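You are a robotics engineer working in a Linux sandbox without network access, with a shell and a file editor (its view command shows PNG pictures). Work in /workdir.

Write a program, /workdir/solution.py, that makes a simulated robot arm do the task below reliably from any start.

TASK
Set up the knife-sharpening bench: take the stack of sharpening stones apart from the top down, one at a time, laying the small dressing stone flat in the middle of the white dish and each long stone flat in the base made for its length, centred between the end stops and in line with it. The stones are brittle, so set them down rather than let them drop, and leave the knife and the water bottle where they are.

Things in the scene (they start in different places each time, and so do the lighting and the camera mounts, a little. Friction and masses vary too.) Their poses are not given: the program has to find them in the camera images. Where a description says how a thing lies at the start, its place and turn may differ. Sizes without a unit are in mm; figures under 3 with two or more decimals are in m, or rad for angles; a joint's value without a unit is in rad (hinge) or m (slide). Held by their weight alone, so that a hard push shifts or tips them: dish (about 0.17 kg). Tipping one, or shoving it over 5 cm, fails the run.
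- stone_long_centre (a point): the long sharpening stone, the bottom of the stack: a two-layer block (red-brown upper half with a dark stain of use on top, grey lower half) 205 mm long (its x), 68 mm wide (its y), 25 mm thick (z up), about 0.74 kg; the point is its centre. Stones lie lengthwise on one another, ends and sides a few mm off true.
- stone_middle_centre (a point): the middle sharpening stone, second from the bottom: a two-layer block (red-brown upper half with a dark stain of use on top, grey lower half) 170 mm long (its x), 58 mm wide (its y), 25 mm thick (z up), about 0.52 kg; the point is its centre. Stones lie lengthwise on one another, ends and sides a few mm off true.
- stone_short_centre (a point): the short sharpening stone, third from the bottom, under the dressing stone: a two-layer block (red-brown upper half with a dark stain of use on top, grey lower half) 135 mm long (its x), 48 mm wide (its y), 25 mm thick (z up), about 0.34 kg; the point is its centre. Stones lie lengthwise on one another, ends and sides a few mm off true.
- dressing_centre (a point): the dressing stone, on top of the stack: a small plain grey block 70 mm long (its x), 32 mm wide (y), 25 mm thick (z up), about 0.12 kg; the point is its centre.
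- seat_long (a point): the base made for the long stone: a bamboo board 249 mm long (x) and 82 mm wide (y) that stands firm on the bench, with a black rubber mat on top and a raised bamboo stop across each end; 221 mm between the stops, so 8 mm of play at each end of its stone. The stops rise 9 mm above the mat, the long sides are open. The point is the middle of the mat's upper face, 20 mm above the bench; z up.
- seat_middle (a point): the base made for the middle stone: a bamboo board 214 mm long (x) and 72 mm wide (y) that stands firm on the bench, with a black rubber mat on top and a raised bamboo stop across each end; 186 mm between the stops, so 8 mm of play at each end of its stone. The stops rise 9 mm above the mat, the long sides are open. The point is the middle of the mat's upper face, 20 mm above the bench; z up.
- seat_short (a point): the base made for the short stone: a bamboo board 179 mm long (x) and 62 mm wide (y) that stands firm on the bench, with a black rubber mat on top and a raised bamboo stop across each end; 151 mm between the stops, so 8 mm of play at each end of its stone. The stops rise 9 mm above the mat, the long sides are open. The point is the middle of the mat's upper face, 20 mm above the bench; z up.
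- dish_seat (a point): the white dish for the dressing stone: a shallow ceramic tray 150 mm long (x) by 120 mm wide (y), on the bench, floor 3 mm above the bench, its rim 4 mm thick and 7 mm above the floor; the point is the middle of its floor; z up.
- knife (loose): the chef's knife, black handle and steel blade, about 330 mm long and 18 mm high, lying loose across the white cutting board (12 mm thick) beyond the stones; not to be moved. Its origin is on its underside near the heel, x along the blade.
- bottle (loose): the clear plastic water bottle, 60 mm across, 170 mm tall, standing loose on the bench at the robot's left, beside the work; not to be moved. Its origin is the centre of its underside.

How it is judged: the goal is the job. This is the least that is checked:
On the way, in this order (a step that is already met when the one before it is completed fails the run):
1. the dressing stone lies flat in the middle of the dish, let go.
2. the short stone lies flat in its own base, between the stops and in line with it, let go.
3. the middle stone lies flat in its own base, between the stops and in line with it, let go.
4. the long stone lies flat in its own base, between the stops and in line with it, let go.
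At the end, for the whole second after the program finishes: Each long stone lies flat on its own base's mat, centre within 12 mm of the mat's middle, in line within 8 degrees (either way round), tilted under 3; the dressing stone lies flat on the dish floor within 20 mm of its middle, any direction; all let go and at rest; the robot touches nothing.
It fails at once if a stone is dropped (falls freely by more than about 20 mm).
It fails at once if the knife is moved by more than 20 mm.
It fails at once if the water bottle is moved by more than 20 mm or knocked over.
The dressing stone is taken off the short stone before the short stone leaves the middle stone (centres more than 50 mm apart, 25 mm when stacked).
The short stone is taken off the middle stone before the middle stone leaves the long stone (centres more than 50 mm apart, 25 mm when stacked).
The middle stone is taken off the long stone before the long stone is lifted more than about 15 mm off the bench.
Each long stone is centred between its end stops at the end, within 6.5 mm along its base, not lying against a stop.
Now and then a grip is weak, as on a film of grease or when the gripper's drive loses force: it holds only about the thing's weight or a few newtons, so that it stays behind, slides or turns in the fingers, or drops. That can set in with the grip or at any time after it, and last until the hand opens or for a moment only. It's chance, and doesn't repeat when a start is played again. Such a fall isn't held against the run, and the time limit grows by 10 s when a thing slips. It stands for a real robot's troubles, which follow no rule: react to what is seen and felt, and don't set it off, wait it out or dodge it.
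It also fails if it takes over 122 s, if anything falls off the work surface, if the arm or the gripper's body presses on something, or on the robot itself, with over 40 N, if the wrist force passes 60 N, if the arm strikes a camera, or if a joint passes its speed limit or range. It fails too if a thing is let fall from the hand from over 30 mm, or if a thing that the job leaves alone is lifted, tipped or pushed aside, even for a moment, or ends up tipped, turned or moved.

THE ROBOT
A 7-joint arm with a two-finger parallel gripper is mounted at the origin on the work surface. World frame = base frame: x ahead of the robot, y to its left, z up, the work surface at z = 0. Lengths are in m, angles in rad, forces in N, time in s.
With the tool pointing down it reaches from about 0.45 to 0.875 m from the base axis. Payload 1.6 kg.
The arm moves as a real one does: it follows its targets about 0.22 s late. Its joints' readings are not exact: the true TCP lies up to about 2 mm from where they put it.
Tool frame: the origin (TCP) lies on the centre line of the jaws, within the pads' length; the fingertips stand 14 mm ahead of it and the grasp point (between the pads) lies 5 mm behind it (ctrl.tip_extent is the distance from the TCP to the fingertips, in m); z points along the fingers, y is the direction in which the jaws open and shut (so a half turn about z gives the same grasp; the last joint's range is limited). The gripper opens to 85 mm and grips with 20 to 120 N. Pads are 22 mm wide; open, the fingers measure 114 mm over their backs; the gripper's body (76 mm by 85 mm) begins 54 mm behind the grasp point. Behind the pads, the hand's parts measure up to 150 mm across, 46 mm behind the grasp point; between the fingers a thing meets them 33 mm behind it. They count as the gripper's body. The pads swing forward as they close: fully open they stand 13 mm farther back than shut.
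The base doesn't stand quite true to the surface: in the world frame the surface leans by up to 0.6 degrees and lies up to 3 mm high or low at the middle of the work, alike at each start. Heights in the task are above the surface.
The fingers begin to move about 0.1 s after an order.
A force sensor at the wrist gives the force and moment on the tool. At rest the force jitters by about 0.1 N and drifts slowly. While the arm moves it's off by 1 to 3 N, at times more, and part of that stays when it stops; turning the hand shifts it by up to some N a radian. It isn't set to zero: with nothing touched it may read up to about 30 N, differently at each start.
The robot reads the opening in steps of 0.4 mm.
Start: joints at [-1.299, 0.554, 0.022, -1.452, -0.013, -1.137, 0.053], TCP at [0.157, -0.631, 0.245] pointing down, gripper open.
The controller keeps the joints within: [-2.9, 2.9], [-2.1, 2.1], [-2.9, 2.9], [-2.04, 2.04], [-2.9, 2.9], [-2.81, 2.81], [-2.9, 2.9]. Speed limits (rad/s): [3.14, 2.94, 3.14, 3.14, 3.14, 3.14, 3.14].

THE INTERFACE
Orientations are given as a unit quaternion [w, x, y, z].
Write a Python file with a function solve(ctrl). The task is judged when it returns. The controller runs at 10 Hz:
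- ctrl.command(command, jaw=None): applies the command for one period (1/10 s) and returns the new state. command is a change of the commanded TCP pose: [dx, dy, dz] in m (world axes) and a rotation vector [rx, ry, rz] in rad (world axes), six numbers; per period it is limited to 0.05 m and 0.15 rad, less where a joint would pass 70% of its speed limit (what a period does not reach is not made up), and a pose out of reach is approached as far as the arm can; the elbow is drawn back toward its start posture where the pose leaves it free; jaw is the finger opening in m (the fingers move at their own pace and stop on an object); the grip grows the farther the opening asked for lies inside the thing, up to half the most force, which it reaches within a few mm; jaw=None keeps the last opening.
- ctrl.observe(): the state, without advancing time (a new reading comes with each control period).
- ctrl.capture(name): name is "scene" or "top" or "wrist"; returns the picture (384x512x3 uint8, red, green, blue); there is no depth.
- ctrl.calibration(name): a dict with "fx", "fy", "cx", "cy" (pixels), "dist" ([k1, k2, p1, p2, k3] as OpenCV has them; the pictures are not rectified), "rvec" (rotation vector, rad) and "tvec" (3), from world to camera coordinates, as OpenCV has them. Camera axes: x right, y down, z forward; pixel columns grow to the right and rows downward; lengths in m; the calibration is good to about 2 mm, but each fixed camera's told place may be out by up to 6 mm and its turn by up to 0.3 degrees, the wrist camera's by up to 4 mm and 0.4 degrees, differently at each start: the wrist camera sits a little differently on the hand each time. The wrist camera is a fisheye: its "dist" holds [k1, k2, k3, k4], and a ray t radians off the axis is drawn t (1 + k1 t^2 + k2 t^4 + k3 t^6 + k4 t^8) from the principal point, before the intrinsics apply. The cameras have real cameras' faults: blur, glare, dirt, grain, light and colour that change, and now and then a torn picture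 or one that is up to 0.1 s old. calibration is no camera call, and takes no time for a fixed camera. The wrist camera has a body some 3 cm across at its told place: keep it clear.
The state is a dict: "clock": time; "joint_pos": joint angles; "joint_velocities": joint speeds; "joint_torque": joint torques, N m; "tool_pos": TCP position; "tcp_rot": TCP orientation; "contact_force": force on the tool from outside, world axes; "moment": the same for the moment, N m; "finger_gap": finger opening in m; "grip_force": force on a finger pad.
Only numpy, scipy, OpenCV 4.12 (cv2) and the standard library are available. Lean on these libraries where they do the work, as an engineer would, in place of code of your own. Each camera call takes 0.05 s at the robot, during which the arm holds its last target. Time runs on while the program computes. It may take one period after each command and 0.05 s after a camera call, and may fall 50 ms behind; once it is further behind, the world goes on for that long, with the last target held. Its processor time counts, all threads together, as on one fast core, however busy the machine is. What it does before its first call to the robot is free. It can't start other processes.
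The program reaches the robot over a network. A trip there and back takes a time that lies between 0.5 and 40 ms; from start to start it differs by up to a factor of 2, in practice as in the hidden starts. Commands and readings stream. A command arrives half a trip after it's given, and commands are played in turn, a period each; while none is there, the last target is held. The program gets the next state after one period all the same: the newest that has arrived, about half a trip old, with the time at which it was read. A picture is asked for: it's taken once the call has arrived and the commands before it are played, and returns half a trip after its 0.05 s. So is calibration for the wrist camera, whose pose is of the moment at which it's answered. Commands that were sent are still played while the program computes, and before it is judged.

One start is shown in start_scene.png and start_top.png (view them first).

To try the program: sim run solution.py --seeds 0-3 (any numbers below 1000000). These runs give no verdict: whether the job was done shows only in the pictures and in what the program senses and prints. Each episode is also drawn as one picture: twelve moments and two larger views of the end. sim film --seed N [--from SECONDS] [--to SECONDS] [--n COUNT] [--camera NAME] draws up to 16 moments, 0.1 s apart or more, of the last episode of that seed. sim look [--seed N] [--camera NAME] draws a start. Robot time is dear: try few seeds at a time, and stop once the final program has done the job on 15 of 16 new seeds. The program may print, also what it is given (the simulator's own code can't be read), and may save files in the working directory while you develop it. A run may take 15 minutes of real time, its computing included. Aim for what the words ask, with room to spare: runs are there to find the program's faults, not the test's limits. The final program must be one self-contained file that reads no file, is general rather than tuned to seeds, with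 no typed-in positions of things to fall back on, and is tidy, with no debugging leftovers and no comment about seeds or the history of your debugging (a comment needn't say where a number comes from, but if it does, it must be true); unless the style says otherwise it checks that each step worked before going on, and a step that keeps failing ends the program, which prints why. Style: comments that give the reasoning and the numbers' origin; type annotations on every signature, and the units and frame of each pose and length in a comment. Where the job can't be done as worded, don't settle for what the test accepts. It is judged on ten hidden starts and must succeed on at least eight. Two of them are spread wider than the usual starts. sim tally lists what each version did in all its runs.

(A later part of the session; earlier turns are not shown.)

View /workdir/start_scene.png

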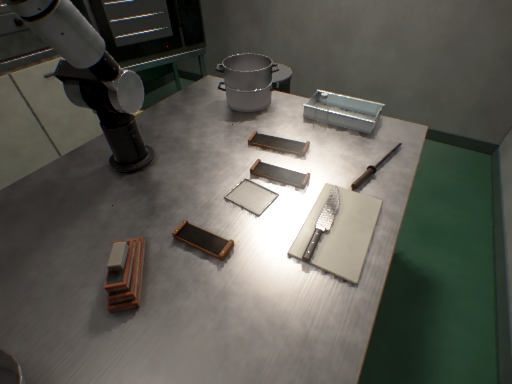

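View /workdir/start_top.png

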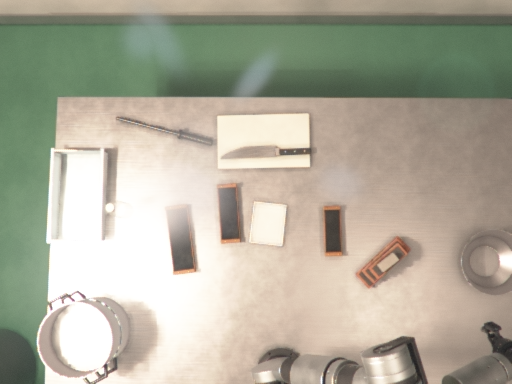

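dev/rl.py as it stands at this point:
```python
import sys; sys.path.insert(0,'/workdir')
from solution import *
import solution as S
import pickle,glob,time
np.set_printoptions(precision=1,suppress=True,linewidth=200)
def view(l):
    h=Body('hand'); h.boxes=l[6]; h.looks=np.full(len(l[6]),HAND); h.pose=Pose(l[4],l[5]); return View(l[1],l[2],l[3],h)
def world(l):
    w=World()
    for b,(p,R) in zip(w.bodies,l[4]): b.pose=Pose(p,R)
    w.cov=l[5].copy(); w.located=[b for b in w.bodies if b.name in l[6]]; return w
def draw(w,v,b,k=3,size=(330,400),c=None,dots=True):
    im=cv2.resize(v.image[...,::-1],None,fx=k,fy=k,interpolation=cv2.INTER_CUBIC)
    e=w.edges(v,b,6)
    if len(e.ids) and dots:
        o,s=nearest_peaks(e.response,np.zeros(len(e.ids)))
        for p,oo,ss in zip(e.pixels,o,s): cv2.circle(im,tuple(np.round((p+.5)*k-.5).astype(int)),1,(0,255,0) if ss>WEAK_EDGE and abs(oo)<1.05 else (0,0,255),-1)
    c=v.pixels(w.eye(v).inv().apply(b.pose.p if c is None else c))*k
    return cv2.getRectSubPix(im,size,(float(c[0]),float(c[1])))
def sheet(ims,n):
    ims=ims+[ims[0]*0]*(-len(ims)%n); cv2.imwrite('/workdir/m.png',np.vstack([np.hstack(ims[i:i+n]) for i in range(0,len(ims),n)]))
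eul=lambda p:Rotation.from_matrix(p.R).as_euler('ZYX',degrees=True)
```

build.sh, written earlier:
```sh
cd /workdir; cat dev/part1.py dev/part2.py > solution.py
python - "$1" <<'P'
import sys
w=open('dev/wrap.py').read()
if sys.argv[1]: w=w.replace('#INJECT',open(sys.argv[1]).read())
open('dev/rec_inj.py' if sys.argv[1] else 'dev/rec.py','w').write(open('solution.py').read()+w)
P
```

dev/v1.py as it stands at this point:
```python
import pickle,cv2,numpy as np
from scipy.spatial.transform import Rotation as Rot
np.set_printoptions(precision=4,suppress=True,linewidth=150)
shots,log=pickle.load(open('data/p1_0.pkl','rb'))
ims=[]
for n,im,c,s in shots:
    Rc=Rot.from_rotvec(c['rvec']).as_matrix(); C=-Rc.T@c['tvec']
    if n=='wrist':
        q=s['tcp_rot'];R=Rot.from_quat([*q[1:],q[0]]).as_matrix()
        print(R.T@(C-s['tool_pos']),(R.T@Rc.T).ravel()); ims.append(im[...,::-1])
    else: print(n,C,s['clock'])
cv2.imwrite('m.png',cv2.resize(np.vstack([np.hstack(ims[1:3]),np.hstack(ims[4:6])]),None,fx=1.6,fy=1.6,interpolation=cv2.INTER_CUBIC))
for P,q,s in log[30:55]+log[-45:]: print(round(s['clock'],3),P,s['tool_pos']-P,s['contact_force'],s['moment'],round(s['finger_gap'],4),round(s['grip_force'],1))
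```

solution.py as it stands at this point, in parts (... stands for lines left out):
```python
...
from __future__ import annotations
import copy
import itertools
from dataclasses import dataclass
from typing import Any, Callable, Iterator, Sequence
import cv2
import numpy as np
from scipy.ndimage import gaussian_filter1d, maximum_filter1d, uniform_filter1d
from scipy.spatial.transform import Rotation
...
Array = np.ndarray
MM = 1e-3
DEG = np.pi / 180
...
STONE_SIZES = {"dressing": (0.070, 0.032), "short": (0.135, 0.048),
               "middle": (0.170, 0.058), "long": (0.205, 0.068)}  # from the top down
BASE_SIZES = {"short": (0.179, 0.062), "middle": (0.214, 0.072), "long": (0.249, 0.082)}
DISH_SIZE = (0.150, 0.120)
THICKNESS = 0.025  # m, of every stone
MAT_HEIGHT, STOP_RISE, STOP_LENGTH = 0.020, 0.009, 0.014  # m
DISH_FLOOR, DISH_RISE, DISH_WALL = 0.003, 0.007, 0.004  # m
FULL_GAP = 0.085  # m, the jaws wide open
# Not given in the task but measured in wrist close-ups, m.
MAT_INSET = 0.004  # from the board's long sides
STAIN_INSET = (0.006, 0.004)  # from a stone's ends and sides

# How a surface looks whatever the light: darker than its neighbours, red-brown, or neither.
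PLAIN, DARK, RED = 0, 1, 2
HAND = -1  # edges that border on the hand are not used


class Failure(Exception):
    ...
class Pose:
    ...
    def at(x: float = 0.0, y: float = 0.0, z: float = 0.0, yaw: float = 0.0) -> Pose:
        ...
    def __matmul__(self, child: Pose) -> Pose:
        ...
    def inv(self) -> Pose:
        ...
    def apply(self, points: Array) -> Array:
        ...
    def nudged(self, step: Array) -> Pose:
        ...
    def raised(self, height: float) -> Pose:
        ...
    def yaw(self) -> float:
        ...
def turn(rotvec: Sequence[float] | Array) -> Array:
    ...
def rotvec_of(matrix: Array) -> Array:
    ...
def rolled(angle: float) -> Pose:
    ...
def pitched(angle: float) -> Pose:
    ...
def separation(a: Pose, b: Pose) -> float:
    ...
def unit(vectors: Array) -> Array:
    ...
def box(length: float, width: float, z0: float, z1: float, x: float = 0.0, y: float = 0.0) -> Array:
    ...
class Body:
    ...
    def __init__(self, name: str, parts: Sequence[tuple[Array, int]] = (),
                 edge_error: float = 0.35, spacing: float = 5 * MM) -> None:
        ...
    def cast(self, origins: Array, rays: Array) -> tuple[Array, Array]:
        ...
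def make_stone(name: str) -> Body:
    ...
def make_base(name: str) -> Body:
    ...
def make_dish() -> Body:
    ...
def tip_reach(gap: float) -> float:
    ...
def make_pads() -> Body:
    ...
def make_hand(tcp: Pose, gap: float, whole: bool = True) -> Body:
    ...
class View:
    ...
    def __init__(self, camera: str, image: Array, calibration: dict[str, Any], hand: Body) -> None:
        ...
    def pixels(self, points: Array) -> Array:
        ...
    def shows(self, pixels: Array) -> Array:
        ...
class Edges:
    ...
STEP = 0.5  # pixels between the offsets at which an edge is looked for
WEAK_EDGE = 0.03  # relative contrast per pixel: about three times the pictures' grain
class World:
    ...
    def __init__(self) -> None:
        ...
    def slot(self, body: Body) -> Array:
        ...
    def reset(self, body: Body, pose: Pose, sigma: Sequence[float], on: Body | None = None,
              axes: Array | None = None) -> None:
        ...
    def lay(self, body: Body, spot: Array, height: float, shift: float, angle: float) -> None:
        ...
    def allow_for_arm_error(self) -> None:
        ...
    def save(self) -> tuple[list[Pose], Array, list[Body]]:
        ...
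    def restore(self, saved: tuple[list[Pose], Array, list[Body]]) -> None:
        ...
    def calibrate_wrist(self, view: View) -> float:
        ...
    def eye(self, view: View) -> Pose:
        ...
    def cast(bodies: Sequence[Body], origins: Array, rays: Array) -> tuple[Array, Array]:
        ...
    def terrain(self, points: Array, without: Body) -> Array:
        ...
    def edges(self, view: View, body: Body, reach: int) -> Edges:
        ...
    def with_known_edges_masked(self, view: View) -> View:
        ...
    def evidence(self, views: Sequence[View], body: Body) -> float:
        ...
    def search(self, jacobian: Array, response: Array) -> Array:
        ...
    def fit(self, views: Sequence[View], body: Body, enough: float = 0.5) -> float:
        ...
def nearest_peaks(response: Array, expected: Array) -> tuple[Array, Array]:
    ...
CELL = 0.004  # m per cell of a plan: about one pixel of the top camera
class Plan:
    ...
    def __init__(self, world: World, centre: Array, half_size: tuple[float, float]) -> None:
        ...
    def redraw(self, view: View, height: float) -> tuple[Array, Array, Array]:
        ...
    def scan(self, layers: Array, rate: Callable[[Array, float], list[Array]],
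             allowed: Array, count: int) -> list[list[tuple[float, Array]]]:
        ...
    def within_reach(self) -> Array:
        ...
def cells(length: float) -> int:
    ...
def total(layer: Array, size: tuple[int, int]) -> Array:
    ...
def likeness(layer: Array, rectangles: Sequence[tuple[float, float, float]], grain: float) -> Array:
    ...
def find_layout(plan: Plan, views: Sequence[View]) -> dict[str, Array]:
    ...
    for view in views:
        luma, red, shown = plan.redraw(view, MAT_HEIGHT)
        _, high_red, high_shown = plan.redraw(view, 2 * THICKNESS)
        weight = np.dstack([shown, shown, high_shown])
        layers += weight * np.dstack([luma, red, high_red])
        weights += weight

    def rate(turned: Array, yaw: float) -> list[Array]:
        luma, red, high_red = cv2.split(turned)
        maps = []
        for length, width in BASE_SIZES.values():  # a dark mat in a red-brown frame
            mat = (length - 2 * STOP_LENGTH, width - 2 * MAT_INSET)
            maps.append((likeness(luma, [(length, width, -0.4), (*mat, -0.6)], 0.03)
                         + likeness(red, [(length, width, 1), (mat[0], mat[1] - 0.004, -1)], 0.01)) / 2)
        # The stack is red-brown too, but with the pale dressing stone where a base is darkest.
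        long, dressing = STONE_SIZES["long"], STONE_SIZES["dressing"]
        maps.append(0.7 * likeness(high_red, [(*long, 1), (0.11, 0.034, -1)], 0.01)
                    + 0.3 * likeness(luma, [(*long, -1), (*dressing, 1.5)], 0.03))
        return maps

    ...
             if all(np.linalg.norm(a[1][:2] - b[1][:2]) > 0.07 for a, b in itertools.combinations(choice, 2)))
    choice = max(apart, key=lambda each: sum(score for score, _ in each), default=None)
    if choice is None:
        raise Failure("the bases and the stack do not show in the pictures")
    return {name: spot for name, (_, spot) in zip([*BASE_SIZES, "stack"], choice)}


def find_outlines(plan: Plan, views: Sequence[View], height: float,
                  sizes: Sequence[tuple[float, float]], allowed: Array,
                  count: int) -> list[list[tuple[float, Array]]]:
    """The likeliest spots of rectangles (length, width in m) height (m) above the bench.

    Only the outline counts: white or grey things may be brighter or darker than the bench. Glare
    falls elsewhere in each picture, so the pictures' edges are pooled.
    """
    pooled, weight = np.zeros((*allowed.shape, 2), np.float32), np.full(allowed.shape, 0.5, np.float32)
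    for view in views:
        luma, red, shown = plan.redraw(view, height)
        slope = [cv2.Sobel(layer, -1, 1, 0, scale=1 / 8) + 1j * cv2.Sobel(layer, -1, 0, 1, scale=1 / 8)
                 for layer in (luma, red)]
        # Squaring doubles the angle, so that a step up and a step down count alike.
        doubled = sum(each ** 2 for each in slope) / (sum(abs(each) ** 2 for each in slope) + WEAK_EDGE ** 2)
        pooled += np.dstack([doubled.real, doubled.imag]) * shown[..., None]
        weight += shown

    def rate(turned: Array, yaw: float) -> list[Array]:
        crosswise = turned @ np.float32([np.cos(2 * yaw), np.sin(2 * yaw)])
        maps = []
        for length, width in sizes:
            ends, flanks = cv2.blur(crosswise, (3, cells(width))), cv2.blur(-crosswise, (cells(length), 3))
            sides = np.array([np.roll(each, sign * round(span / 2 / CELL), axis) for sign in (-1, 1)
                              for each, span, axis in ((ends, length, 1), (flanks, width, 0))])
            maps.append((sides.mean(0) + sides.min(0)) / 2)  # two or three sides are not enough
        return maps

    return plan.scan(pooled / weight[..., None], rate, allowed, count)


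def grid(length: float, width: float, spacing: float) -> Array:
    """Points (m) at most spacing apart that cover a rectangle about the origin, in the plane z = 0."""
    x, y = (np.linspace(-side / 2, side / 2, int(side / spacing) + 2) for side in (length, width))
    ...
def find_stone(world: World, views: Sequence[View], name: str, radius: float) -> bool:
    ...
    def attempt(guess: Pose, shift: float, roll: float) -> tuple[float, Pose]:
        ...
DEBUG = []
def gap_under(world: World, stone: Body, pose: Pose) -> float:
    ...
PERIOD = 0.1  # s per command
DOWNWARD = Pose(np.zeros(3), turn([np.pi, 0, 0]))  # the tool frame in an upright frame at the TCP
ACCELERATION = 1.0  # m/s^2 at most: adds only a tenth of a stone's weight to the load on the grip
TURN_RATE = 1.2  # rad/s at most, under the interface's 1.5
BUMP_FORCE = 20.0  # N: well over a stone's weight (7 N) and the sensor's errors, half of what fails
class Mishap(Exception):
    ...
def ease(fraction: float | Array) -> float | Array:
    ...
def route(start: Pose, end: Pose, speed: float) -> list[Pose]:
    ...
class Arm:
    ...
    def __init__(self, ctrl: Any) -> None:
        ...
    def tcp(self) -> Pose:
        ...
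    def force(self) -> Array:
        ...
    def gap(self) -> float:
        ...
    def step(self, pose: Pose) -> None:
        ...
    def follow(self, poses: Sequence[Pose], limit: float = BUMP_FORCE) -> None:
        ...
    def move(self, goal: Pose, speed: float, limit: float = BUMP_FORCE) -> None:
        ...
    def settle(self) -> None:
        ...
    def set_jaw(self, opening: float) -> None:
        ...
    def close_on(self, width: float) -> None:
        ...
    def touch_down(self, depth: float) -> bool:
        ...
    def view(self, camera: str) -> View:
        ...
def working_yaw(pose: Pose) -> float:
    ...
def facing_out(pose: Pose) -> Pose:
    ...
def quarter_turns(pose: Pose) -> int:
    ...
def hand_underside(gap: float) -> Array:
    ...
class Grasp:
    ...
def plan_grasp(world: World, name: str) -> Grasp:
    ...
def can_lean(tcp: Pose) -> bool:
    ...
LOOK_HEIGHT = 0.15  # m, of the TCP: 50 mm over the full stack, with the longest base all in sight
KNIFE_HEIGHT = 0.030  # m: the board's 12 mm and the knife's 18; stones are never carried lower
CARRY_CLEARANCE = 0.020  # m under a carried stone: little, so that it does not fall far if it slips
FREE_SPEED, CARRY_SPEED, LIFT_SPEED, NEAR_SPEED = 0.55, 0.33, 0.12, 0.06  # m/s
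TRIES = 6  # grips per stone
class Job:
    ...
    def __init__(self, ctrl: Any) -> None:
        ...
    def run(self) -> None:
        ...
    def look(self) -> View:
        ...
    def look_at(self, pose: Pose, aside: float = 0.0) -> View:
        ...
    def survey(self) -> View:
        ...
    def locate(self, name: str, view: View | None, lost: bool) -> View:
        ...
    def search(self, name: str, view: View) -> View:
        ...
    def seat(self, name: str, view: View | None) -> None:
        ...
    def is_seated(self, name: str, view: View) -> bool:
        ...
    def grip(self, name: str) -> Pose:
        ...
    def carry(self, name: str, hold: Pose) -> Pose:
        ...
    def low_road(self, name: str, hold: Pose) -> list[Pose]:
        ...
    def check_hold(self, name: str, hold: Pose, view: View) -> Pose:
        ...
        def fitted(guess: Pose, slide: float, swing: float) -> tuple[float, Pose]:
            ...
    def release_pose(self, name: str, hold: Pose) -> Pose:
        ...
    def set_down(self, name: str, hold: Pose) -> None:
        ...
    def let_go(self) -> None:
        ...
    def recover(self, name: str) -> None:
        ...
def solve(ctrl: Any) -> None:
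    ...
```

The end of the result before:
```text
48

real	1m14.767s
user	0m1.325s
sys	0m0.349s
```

```bash
cd /workdir; export OMP_NUM_THREADS=1; cat > dev/t5.py <<'E'
from rl import *
cal=pickle.load(open('data/p1_0.pkl','rb'))[0][0][2]
out=[]
for f in sorted(glob.glob('looks/top_*')):
    im=cv2.imread(f)[...,::-1].copy(); v=View('top',im,cal,make_hand(Pose.at(.15,-.63,.245)@DOWNWARD,.085))
    w=World(); w.reset(w.bench,Pose.at(.55),[0,0,.02,.3*DEG,.3*DEG,0]); plan=Plan(w,np.array([.55,0]),(.38,.8)); sp=find_layout(plan,[v]); sh=[]
    for n in BASE_SIZES: w.lay(w.seats[n],sp[n],MAT_HEIGHT,.012,3*DEG); sh.append(w.fit([v],w.seats[n]))
    free=plan.within_reach()
    for s in sp.values(): free&=np.linalg.norm(plan.xy-s[:2],axis=-1)>.09
    d=find_outlines(plan,[v],DISH_RISE,[DISH_SIZE],free,2)[0]
    o=im[...,::-1].copy()
    for s,sz,c in [(sp[n],BASE_SIZES[n],c) for n,c in zip(BASE_SIZES,[(0,255,0),(255,255,0),(255,0,0)])]+[(sp['stack'],STONE_SIZES['long'],(0,255,255)),(d[0][1],DISH_SIZE,(255,0,255))]:
        P=Pose.at(s[0],s[1],.02,s[2]).apply(np.array([[1,1,0],[1,-1,0],[-1,-1,0],[-1,1,0]])*[sz[0]/2+.008,sz[1]/2+.008,0])
        cv2.polylines(o,[np.rint(v.pixels(v.told.inv().apply(P))).astype(int)],True,c,1)
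    o=o[150:310,85:480].copy(); cv2.putText(o,f"{f[-7:-4]} {min(sh):.2f} d{d[0][0]:.2f}/{d[1][0]:.2f}",(2,155),0,.45,(0,0,255),1); out.append(o)
sheet(out,5)
E
python dev/t5.py
```

View /workdir/m.png

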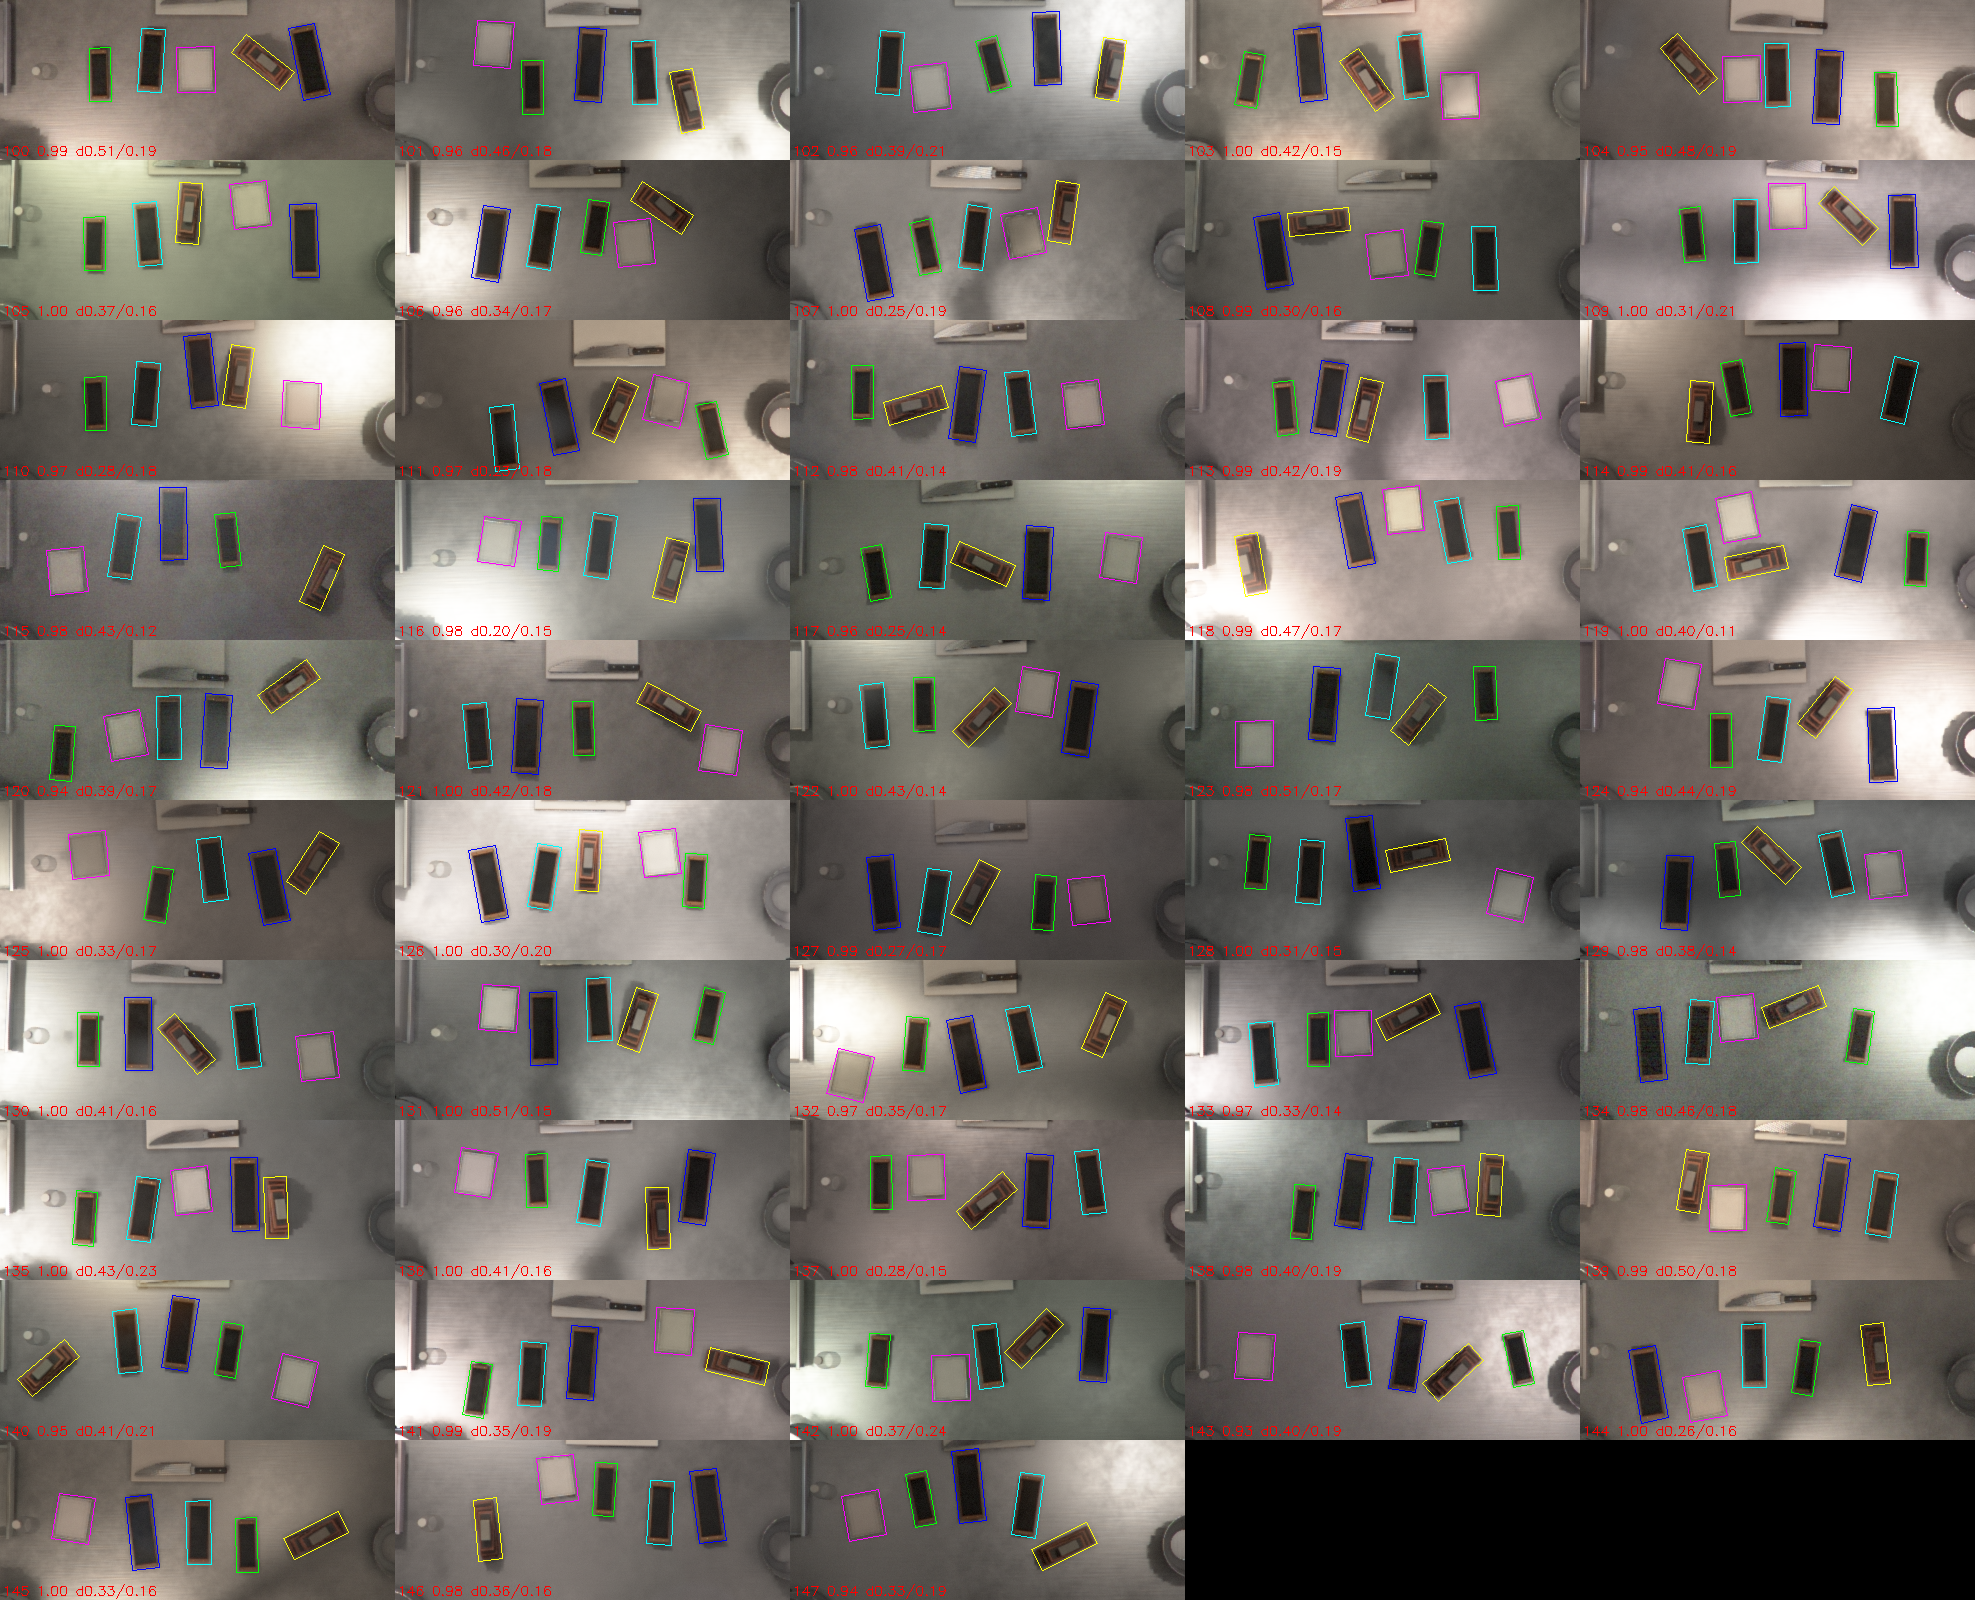

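```bash
cd /workdir; export OMP_NUM_THREADS=1; cat > dev/t6.py <<'E'
from rl import *
out=[]
def ortho(w,v,z):
    Y,X=np.meshgrid(np.arange(.75,.4,-.0015),np.arange(.72,.35,-.0015))
    return cv2.remap(v.image[...,::-1],np.float32(v.pixels(w.eye(v).inv().apply(np.dstack([X,Y,X*0+z])))),None,cv2.INTER_CUBIC)
for f in sorted(glob.glob('data/r_*.pkl')):
    L=pickle.load(open(f,'rb')); V=[l for l in L if l[0]=='view'][1:7]; w=world([l for l in L if l[0]=='fit'][12])
    wr=max(V[2:],key=lambda l:l[4][1])
    out+=[ortho(w,view(l),.17) for l in (V[0],V[1],wr)]+[ortho(w,view(V[0]),0)]
sheet(out[:32],8)
E
python dev/t6.py
```

View /workdir/m.png

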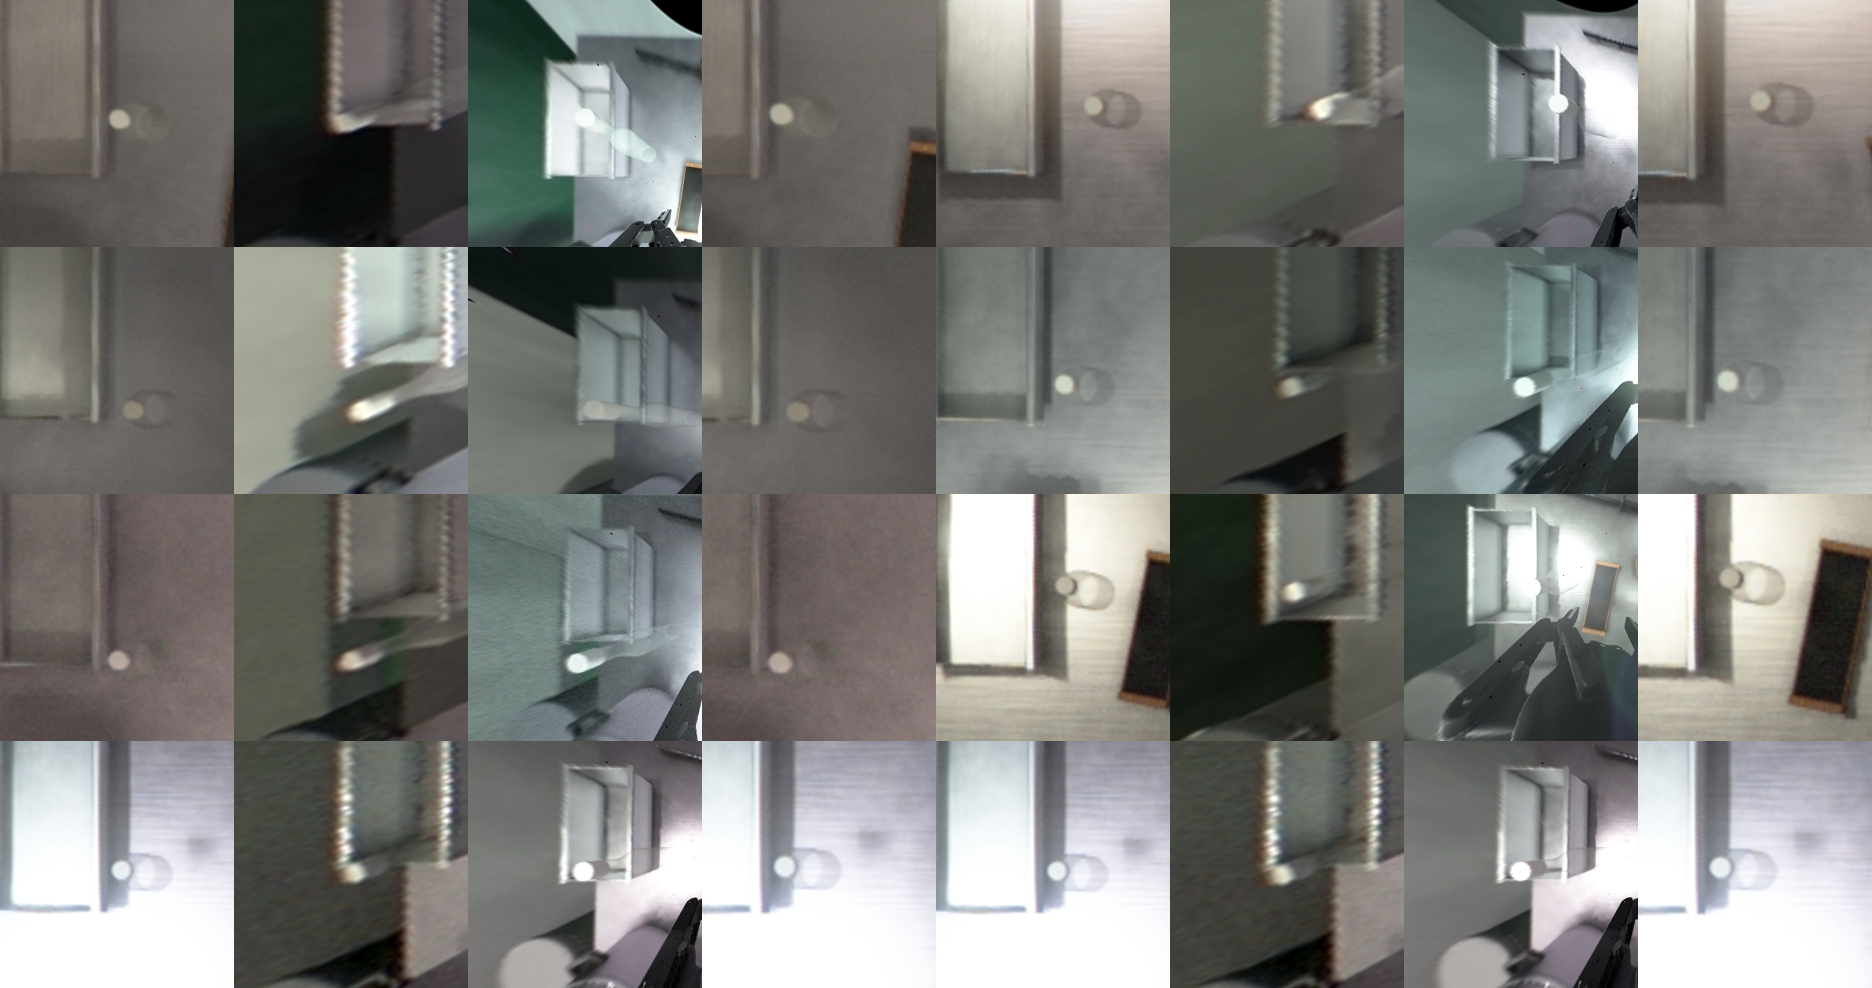

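```bash
cd /workdir; export OMP_NUM_THREADS=1; python - <<'E'
s=open('dev/part1.py').read()
a=s.index("def find_outlines("); b=s.index("    def rate(turned: Array, yaw: float) -> list[Array]:\n        crosswise")
s=s[:a]+'''def pooled_edges(plan: Plan, views: Sequence[View], height: float) -> Array:
    """The pictures' edges on the plane height (m) above the bench, as vectors at twice their angle.

    Doubling the angle makes a step up and a step down count alike: white or grey things may be
    brighter or darker than the bench. Glare falls elsewhere in each picture, hence the pooling.
    """
    pooled, weights = np.zeros(plan.xy.shape, np.float32), np.full(plan.xy.shape[:2], 0.5, np.float32)
    for view in views:
        luma, red, weight = plan.redraw(view, height)
        slopes = [cv2.Sobel(layer, -1, 1, 0, scale=1 / 8) + 1j * cv2.Sobel(layer, -1, 0, 1, scale=1 / 8)
                  for layer in (luma, red)]
        doubled = sum(each ** 2 for each in slopes) / (sum(abs(each) ** 2 for each in slopes) + WEAK_EDGE ** 2)
        pooled += np.dstack([doubled.real, doubled.imag]) * weight[..., None]
        weights += weight
    return pooled / weights[..., None]


def find_bottle(plan: Plan, views: Sequence[View]) -> Array:
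    """The spot (x, y in m, yaw 0; world) of the clear bottle, by the round outline of its cap."""
    x, y = np.meshgrid(*[CELL * np.arange(-6, 7)] * 2)
    ring = np.exp(-((np.hypot(x, y) - CAP_RADIUS) / CELL) ** 2) * np.exp(2j * np.arctan2(y, x))
    ring /= abs(ring).sum()
    cosines, sines = cv2.split(pooled_edges(plan, views, BOTTLE_HEIGHT))
    # A disc shows edges in all directions; a corner or a line shows them in only one of these two.
    score = np.minimum(cv2.filter2D(cosines, -1, ring.real), cv2.filter2D(sines, -1, ring.imag))
    score[~plan.within_reach() | (plan.xy[..., 1] < 0.3) | (plan.xy[..., 0] < 0.3)] = -np.inf
    DEBUG.append(score)
    return np.append(plan.xy[np.unravel_index(score.argmax(), score.shape)], 0)


def find_outlines(plan: Plan, views: Sequence[View], height: float,
                  sizes: Sequence[tuple[float, float]], allowed: Array,
                  count: int) -> list[list[tuple[float, Array]]]:
    """The likeliest spots of rectangles (length, width in m) height (m) above the bench."""

'''+s[b:]
s=s.replace("plan.scan(pooled / weight[..., None], rate","plan.scan(pooled_edges(plan, views, height), rate")
s=s.replace("FULL_GAP = 0.085","BOTTLE_RADIUS, BOTTLE_HEIGHT = 0.030, 0.170  # m\nFULL_GAP = 0.085")
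s=s.replace("STAIN_INSET = (0.006, 0.004)  # from a stone's ends and sides","STAIN_INSET = (0.0062, 0.0043)  # from a stone's ends and sides\nCAP_RADIUS = 0.015  # of the bottle")
open('dev/part1.py','w').write(s)
E
sh dev/build.sh; cat > dev/t7.py <<'E'
from rl import *
cal=pickle.load(open('data/p1_0.pkl','rb'))[0][0][2]
out=[]
for f in sorted(glob.glob('looks/top_*')):
    im=cv2.imread(f)[...,::-1].copy(); v=View('top',im,cal,make_hand(Pose.at(.15,-.63,.245)@DOWNWARD,.085))
    w=World(); w.reset(w.bench,Pose.at(.55),[0,0,.02,.3*DEG,.3*DEG,0]); plan=Plan(w,np.array([.55,0]),(.38,.8)); sp=find_layout(plan,[v])
    free=plan.within_reach()
    for s in sp.values(): free&=np.linalg.norm(plan.xy-s[:2],axis=-1)>.09
    sp['dish']=find_outlines(plan,[v],DISH_RISE,[DISH_SIZE],free,2)[0][0][1]
    b=find_bottle(plan,[v]); sc=S.DEBUG[-1]; sec=sc[np.linalg.norm(plan.xy-b[:2],axis=-1)>.04].max()
    sz={**BASE_SIZES,'stack':STONE_SIZES['long'],'dish':DISH_SIZE}; g=[]
    for n,s in sp.items():
        l=Pose.at(s[0],s[1],0,s[2]).inv().apply(b*[1,1,0])[:2]
        g.append((np.linalg.norm(np.maximum(abs(l)-np.array(sz[n])/2,0))-.03,n,l*1e3,np.linalg.norm(np.maximum(abs(l)-[.02,.075],0))-.03))
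    g=min(g,key=lambda e:e[0]); print(f[-7:-4],b[:2]*1e3,'%.2f %.2f'%(sc.max(),sec),'gap %.0f'%(g[0]*1e3),g[1],g[2],'hand %.0f'%(g[3]*1e3),'rmin %.0f'%(1e3*min(np.hypot(*s[:2]) for s in sp.values())))
    o=im[...,::-1].copy(); cv2.circle(o,np.rint(v.pixels(v.told.inv().apply(b+[0,0,.17]))).astype(int),9,(0,0,255)); out.append(o[150:300,50:210])
sheet(out,12)
E
python dev/t7.py
```

View /workdir/m.png

```text
100 [526. 528.] 0.25 0.14 gap 127 short [ 12. 188.] hand 83 rmin 526
101 [550. 560.] 0.28 0.16 gap 116 dish [-94.2 204.6] hand 119 rmin 509
102 [526. 552.] 0.28 0.08 gap 142 middle [-50.4 208.4] hand 107 rmin 506
103 [566. 580.] 0.28 0.09 gap 61 short [ 47.5 122.1] hand 25 rmin 492
104 [598. 548.] 0.27 0.11 gap 119 stack [188.  155.6] hand 156 rmin 498
105 [594. 584.] 0.20 0.10 gap 164 short [112. 224.] hand 145 rmin 541
106 [578. 520.] 0.21 0.13 gap 107 long [ 66.1 178.2] hand 83 rmin 502
107 [578. 580.] 0.27 0.11 gap 98 long [192.8 148.8] hand 158 rmin 499
108 [542. 568.] 0.29 0.08 gap 96 long [114.7 166.6] hand 102 rmin 435
109 [538. 524.] 0.26 0.15 gap 164 short [ 43.8 225. ] hand 122 rmin 531
110 [534. 488.] 0.27 0.08 gap 71 short [ 52. 132.] hand 35 rmin 542
111 [498. 564.] 0.27 0.08 gap 184 middle [161.8 242.8] hand 190 rmin 443
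112 [618. 576.] 0.29 0.12 gap 75 short [ 92. 136.] hand 64 rmin 478
113 [562. 500.] 0.29 0.10 gap 92 short [109.6 151. ] hand 87 rmin 457
114 [566. 572.] 0.25 0.14 gap 249 stack [ 89.1 313. ] hand 218 rmin 524
115 [578. 568.] 0.27 0.08 gap 31 dish [128.3  89.2] hand 79 rmin 572
116 [506. 480.] 0.10 0.10 gap 46 dish [-80.8 136. ] hand 56 rmin 535
117 [478. 536.] 0.22 0.11 gap 76 short [ 52.6 137. ] hand 40 rmin 474
118 [438. 436.] 0.12 0.11 gap -30 stack [-48.2 -19.9] hand -2 rmin 604
119 [542. 536.] 0.29 0.14 gap 191 middle [ 85.9 257. ] hand 164 rmin 482
120 [526. 580.] 0.24 0.12 gap 68 short [138.4 116.5] hand 95 rmin 453
121 [522. 584.] 0.28 0.11 gap 106 middle [ 95.4 172.3] hand 93 rmin 458
122 [550. 508.] 0.27 0.09 gap 42 middle [ 45.6 108.4] hand 12 rmin 498
123 [526. 548.] 0.28 0.07 gap 25 dish [116.  96.] hand 68 rmin 526
124 [538. 536.] 0.28 0.12 gap 93 dish [-123.9  173.1] hand 113 rmin 454
125 [554. 492.] 0.14 0.12 gap 20 dish [-22.5 110.4] hand 5 rmin 456
126 [534. 496.] 0.16 0.09 gap 50 long [ 74.1 121. ] hand 41 rmin 527
127 [530. 536.] 0.25 0.08 gap 93 long [ 94.7 164.4] hand 86 rmin 447
128 [558. 552.] 0.27 0.08 gap 50 short [-13.7 111.2] hand 6 rmin 578
129 [538. 536.] 0.26 0.10 gap 120 long [ 71.6 191. ] hand 97 rmin 556
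130 [514. 548.] 0.16 0.14 gap 103 short [ 16. 164.] hand 59 rmin 475
131 [522. 508.] 0.28 0.11 gap 85 dish [-103.4  171.6] hand 98 rmin 559
132 [798. 340.] 0.16 0.15 gap 208 short [310.8 119.5] hand 264 rmin 443
133 [518. 528.] 0.19 0.18 gap 35 middle [ 81.1 101.3] hand 37 rmin 522
134 [578. 568.] 0.24 0.11 gap 40 long [106.1 111.2] hand 63 rmin 584
135 [498. 460.] 0.15 0.12 gap 9 short [62.2 69.7] hand 12 rmin 494
136 [602. 572.] 0.26 0.09 gap 69 dish [-19.9 159. ] hand 54 rmin 486
137 [558. 528.] 0.29 0.09 gap 95 short [  0. 156.] hand 51 rmin 486
138 [566. 600.] 0.22 0.09 gap 272 short [ 87.3 332.9] hand 237 rmin 528
139 [522. 548.] 0.30 0.09 gap 181 stack [-83.8 245.2] hand 152 rmin 492
140 [582. 552.] 0.28 0.09 gap 37 stack [ 53.6 101.2] hand 13 rmin 537
141 [510. 552.] 0.21 0.14 gap 106 short [ 92.5 166.6] hand 87 rmin 479
142 [530. 416.] 0.16 0.16 gap -26 short [33.1 35. ] hand -17 rmin 443
143 [450. 584.] 0.27 0.07 gap 36 dish [-71.3 126.3] hand 43 rmin 513
144 [530. 600.] 0.26 0.10 gap 52 long [143.2 121. ] hand 101 rmin 447
145 [482. 592.] 0.25 0.13 gap 52 dish [-45.4 142.3] hand 42 rmin 437
146 [490. 556.] 0.30 0.11 gap 121 stack [ 44.3 184.8] hand 82 rmin 572
147 [602. 564.] 0.23 0.10 gap 27 dish [108.2 106.8] hand 64 rmin 482
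```

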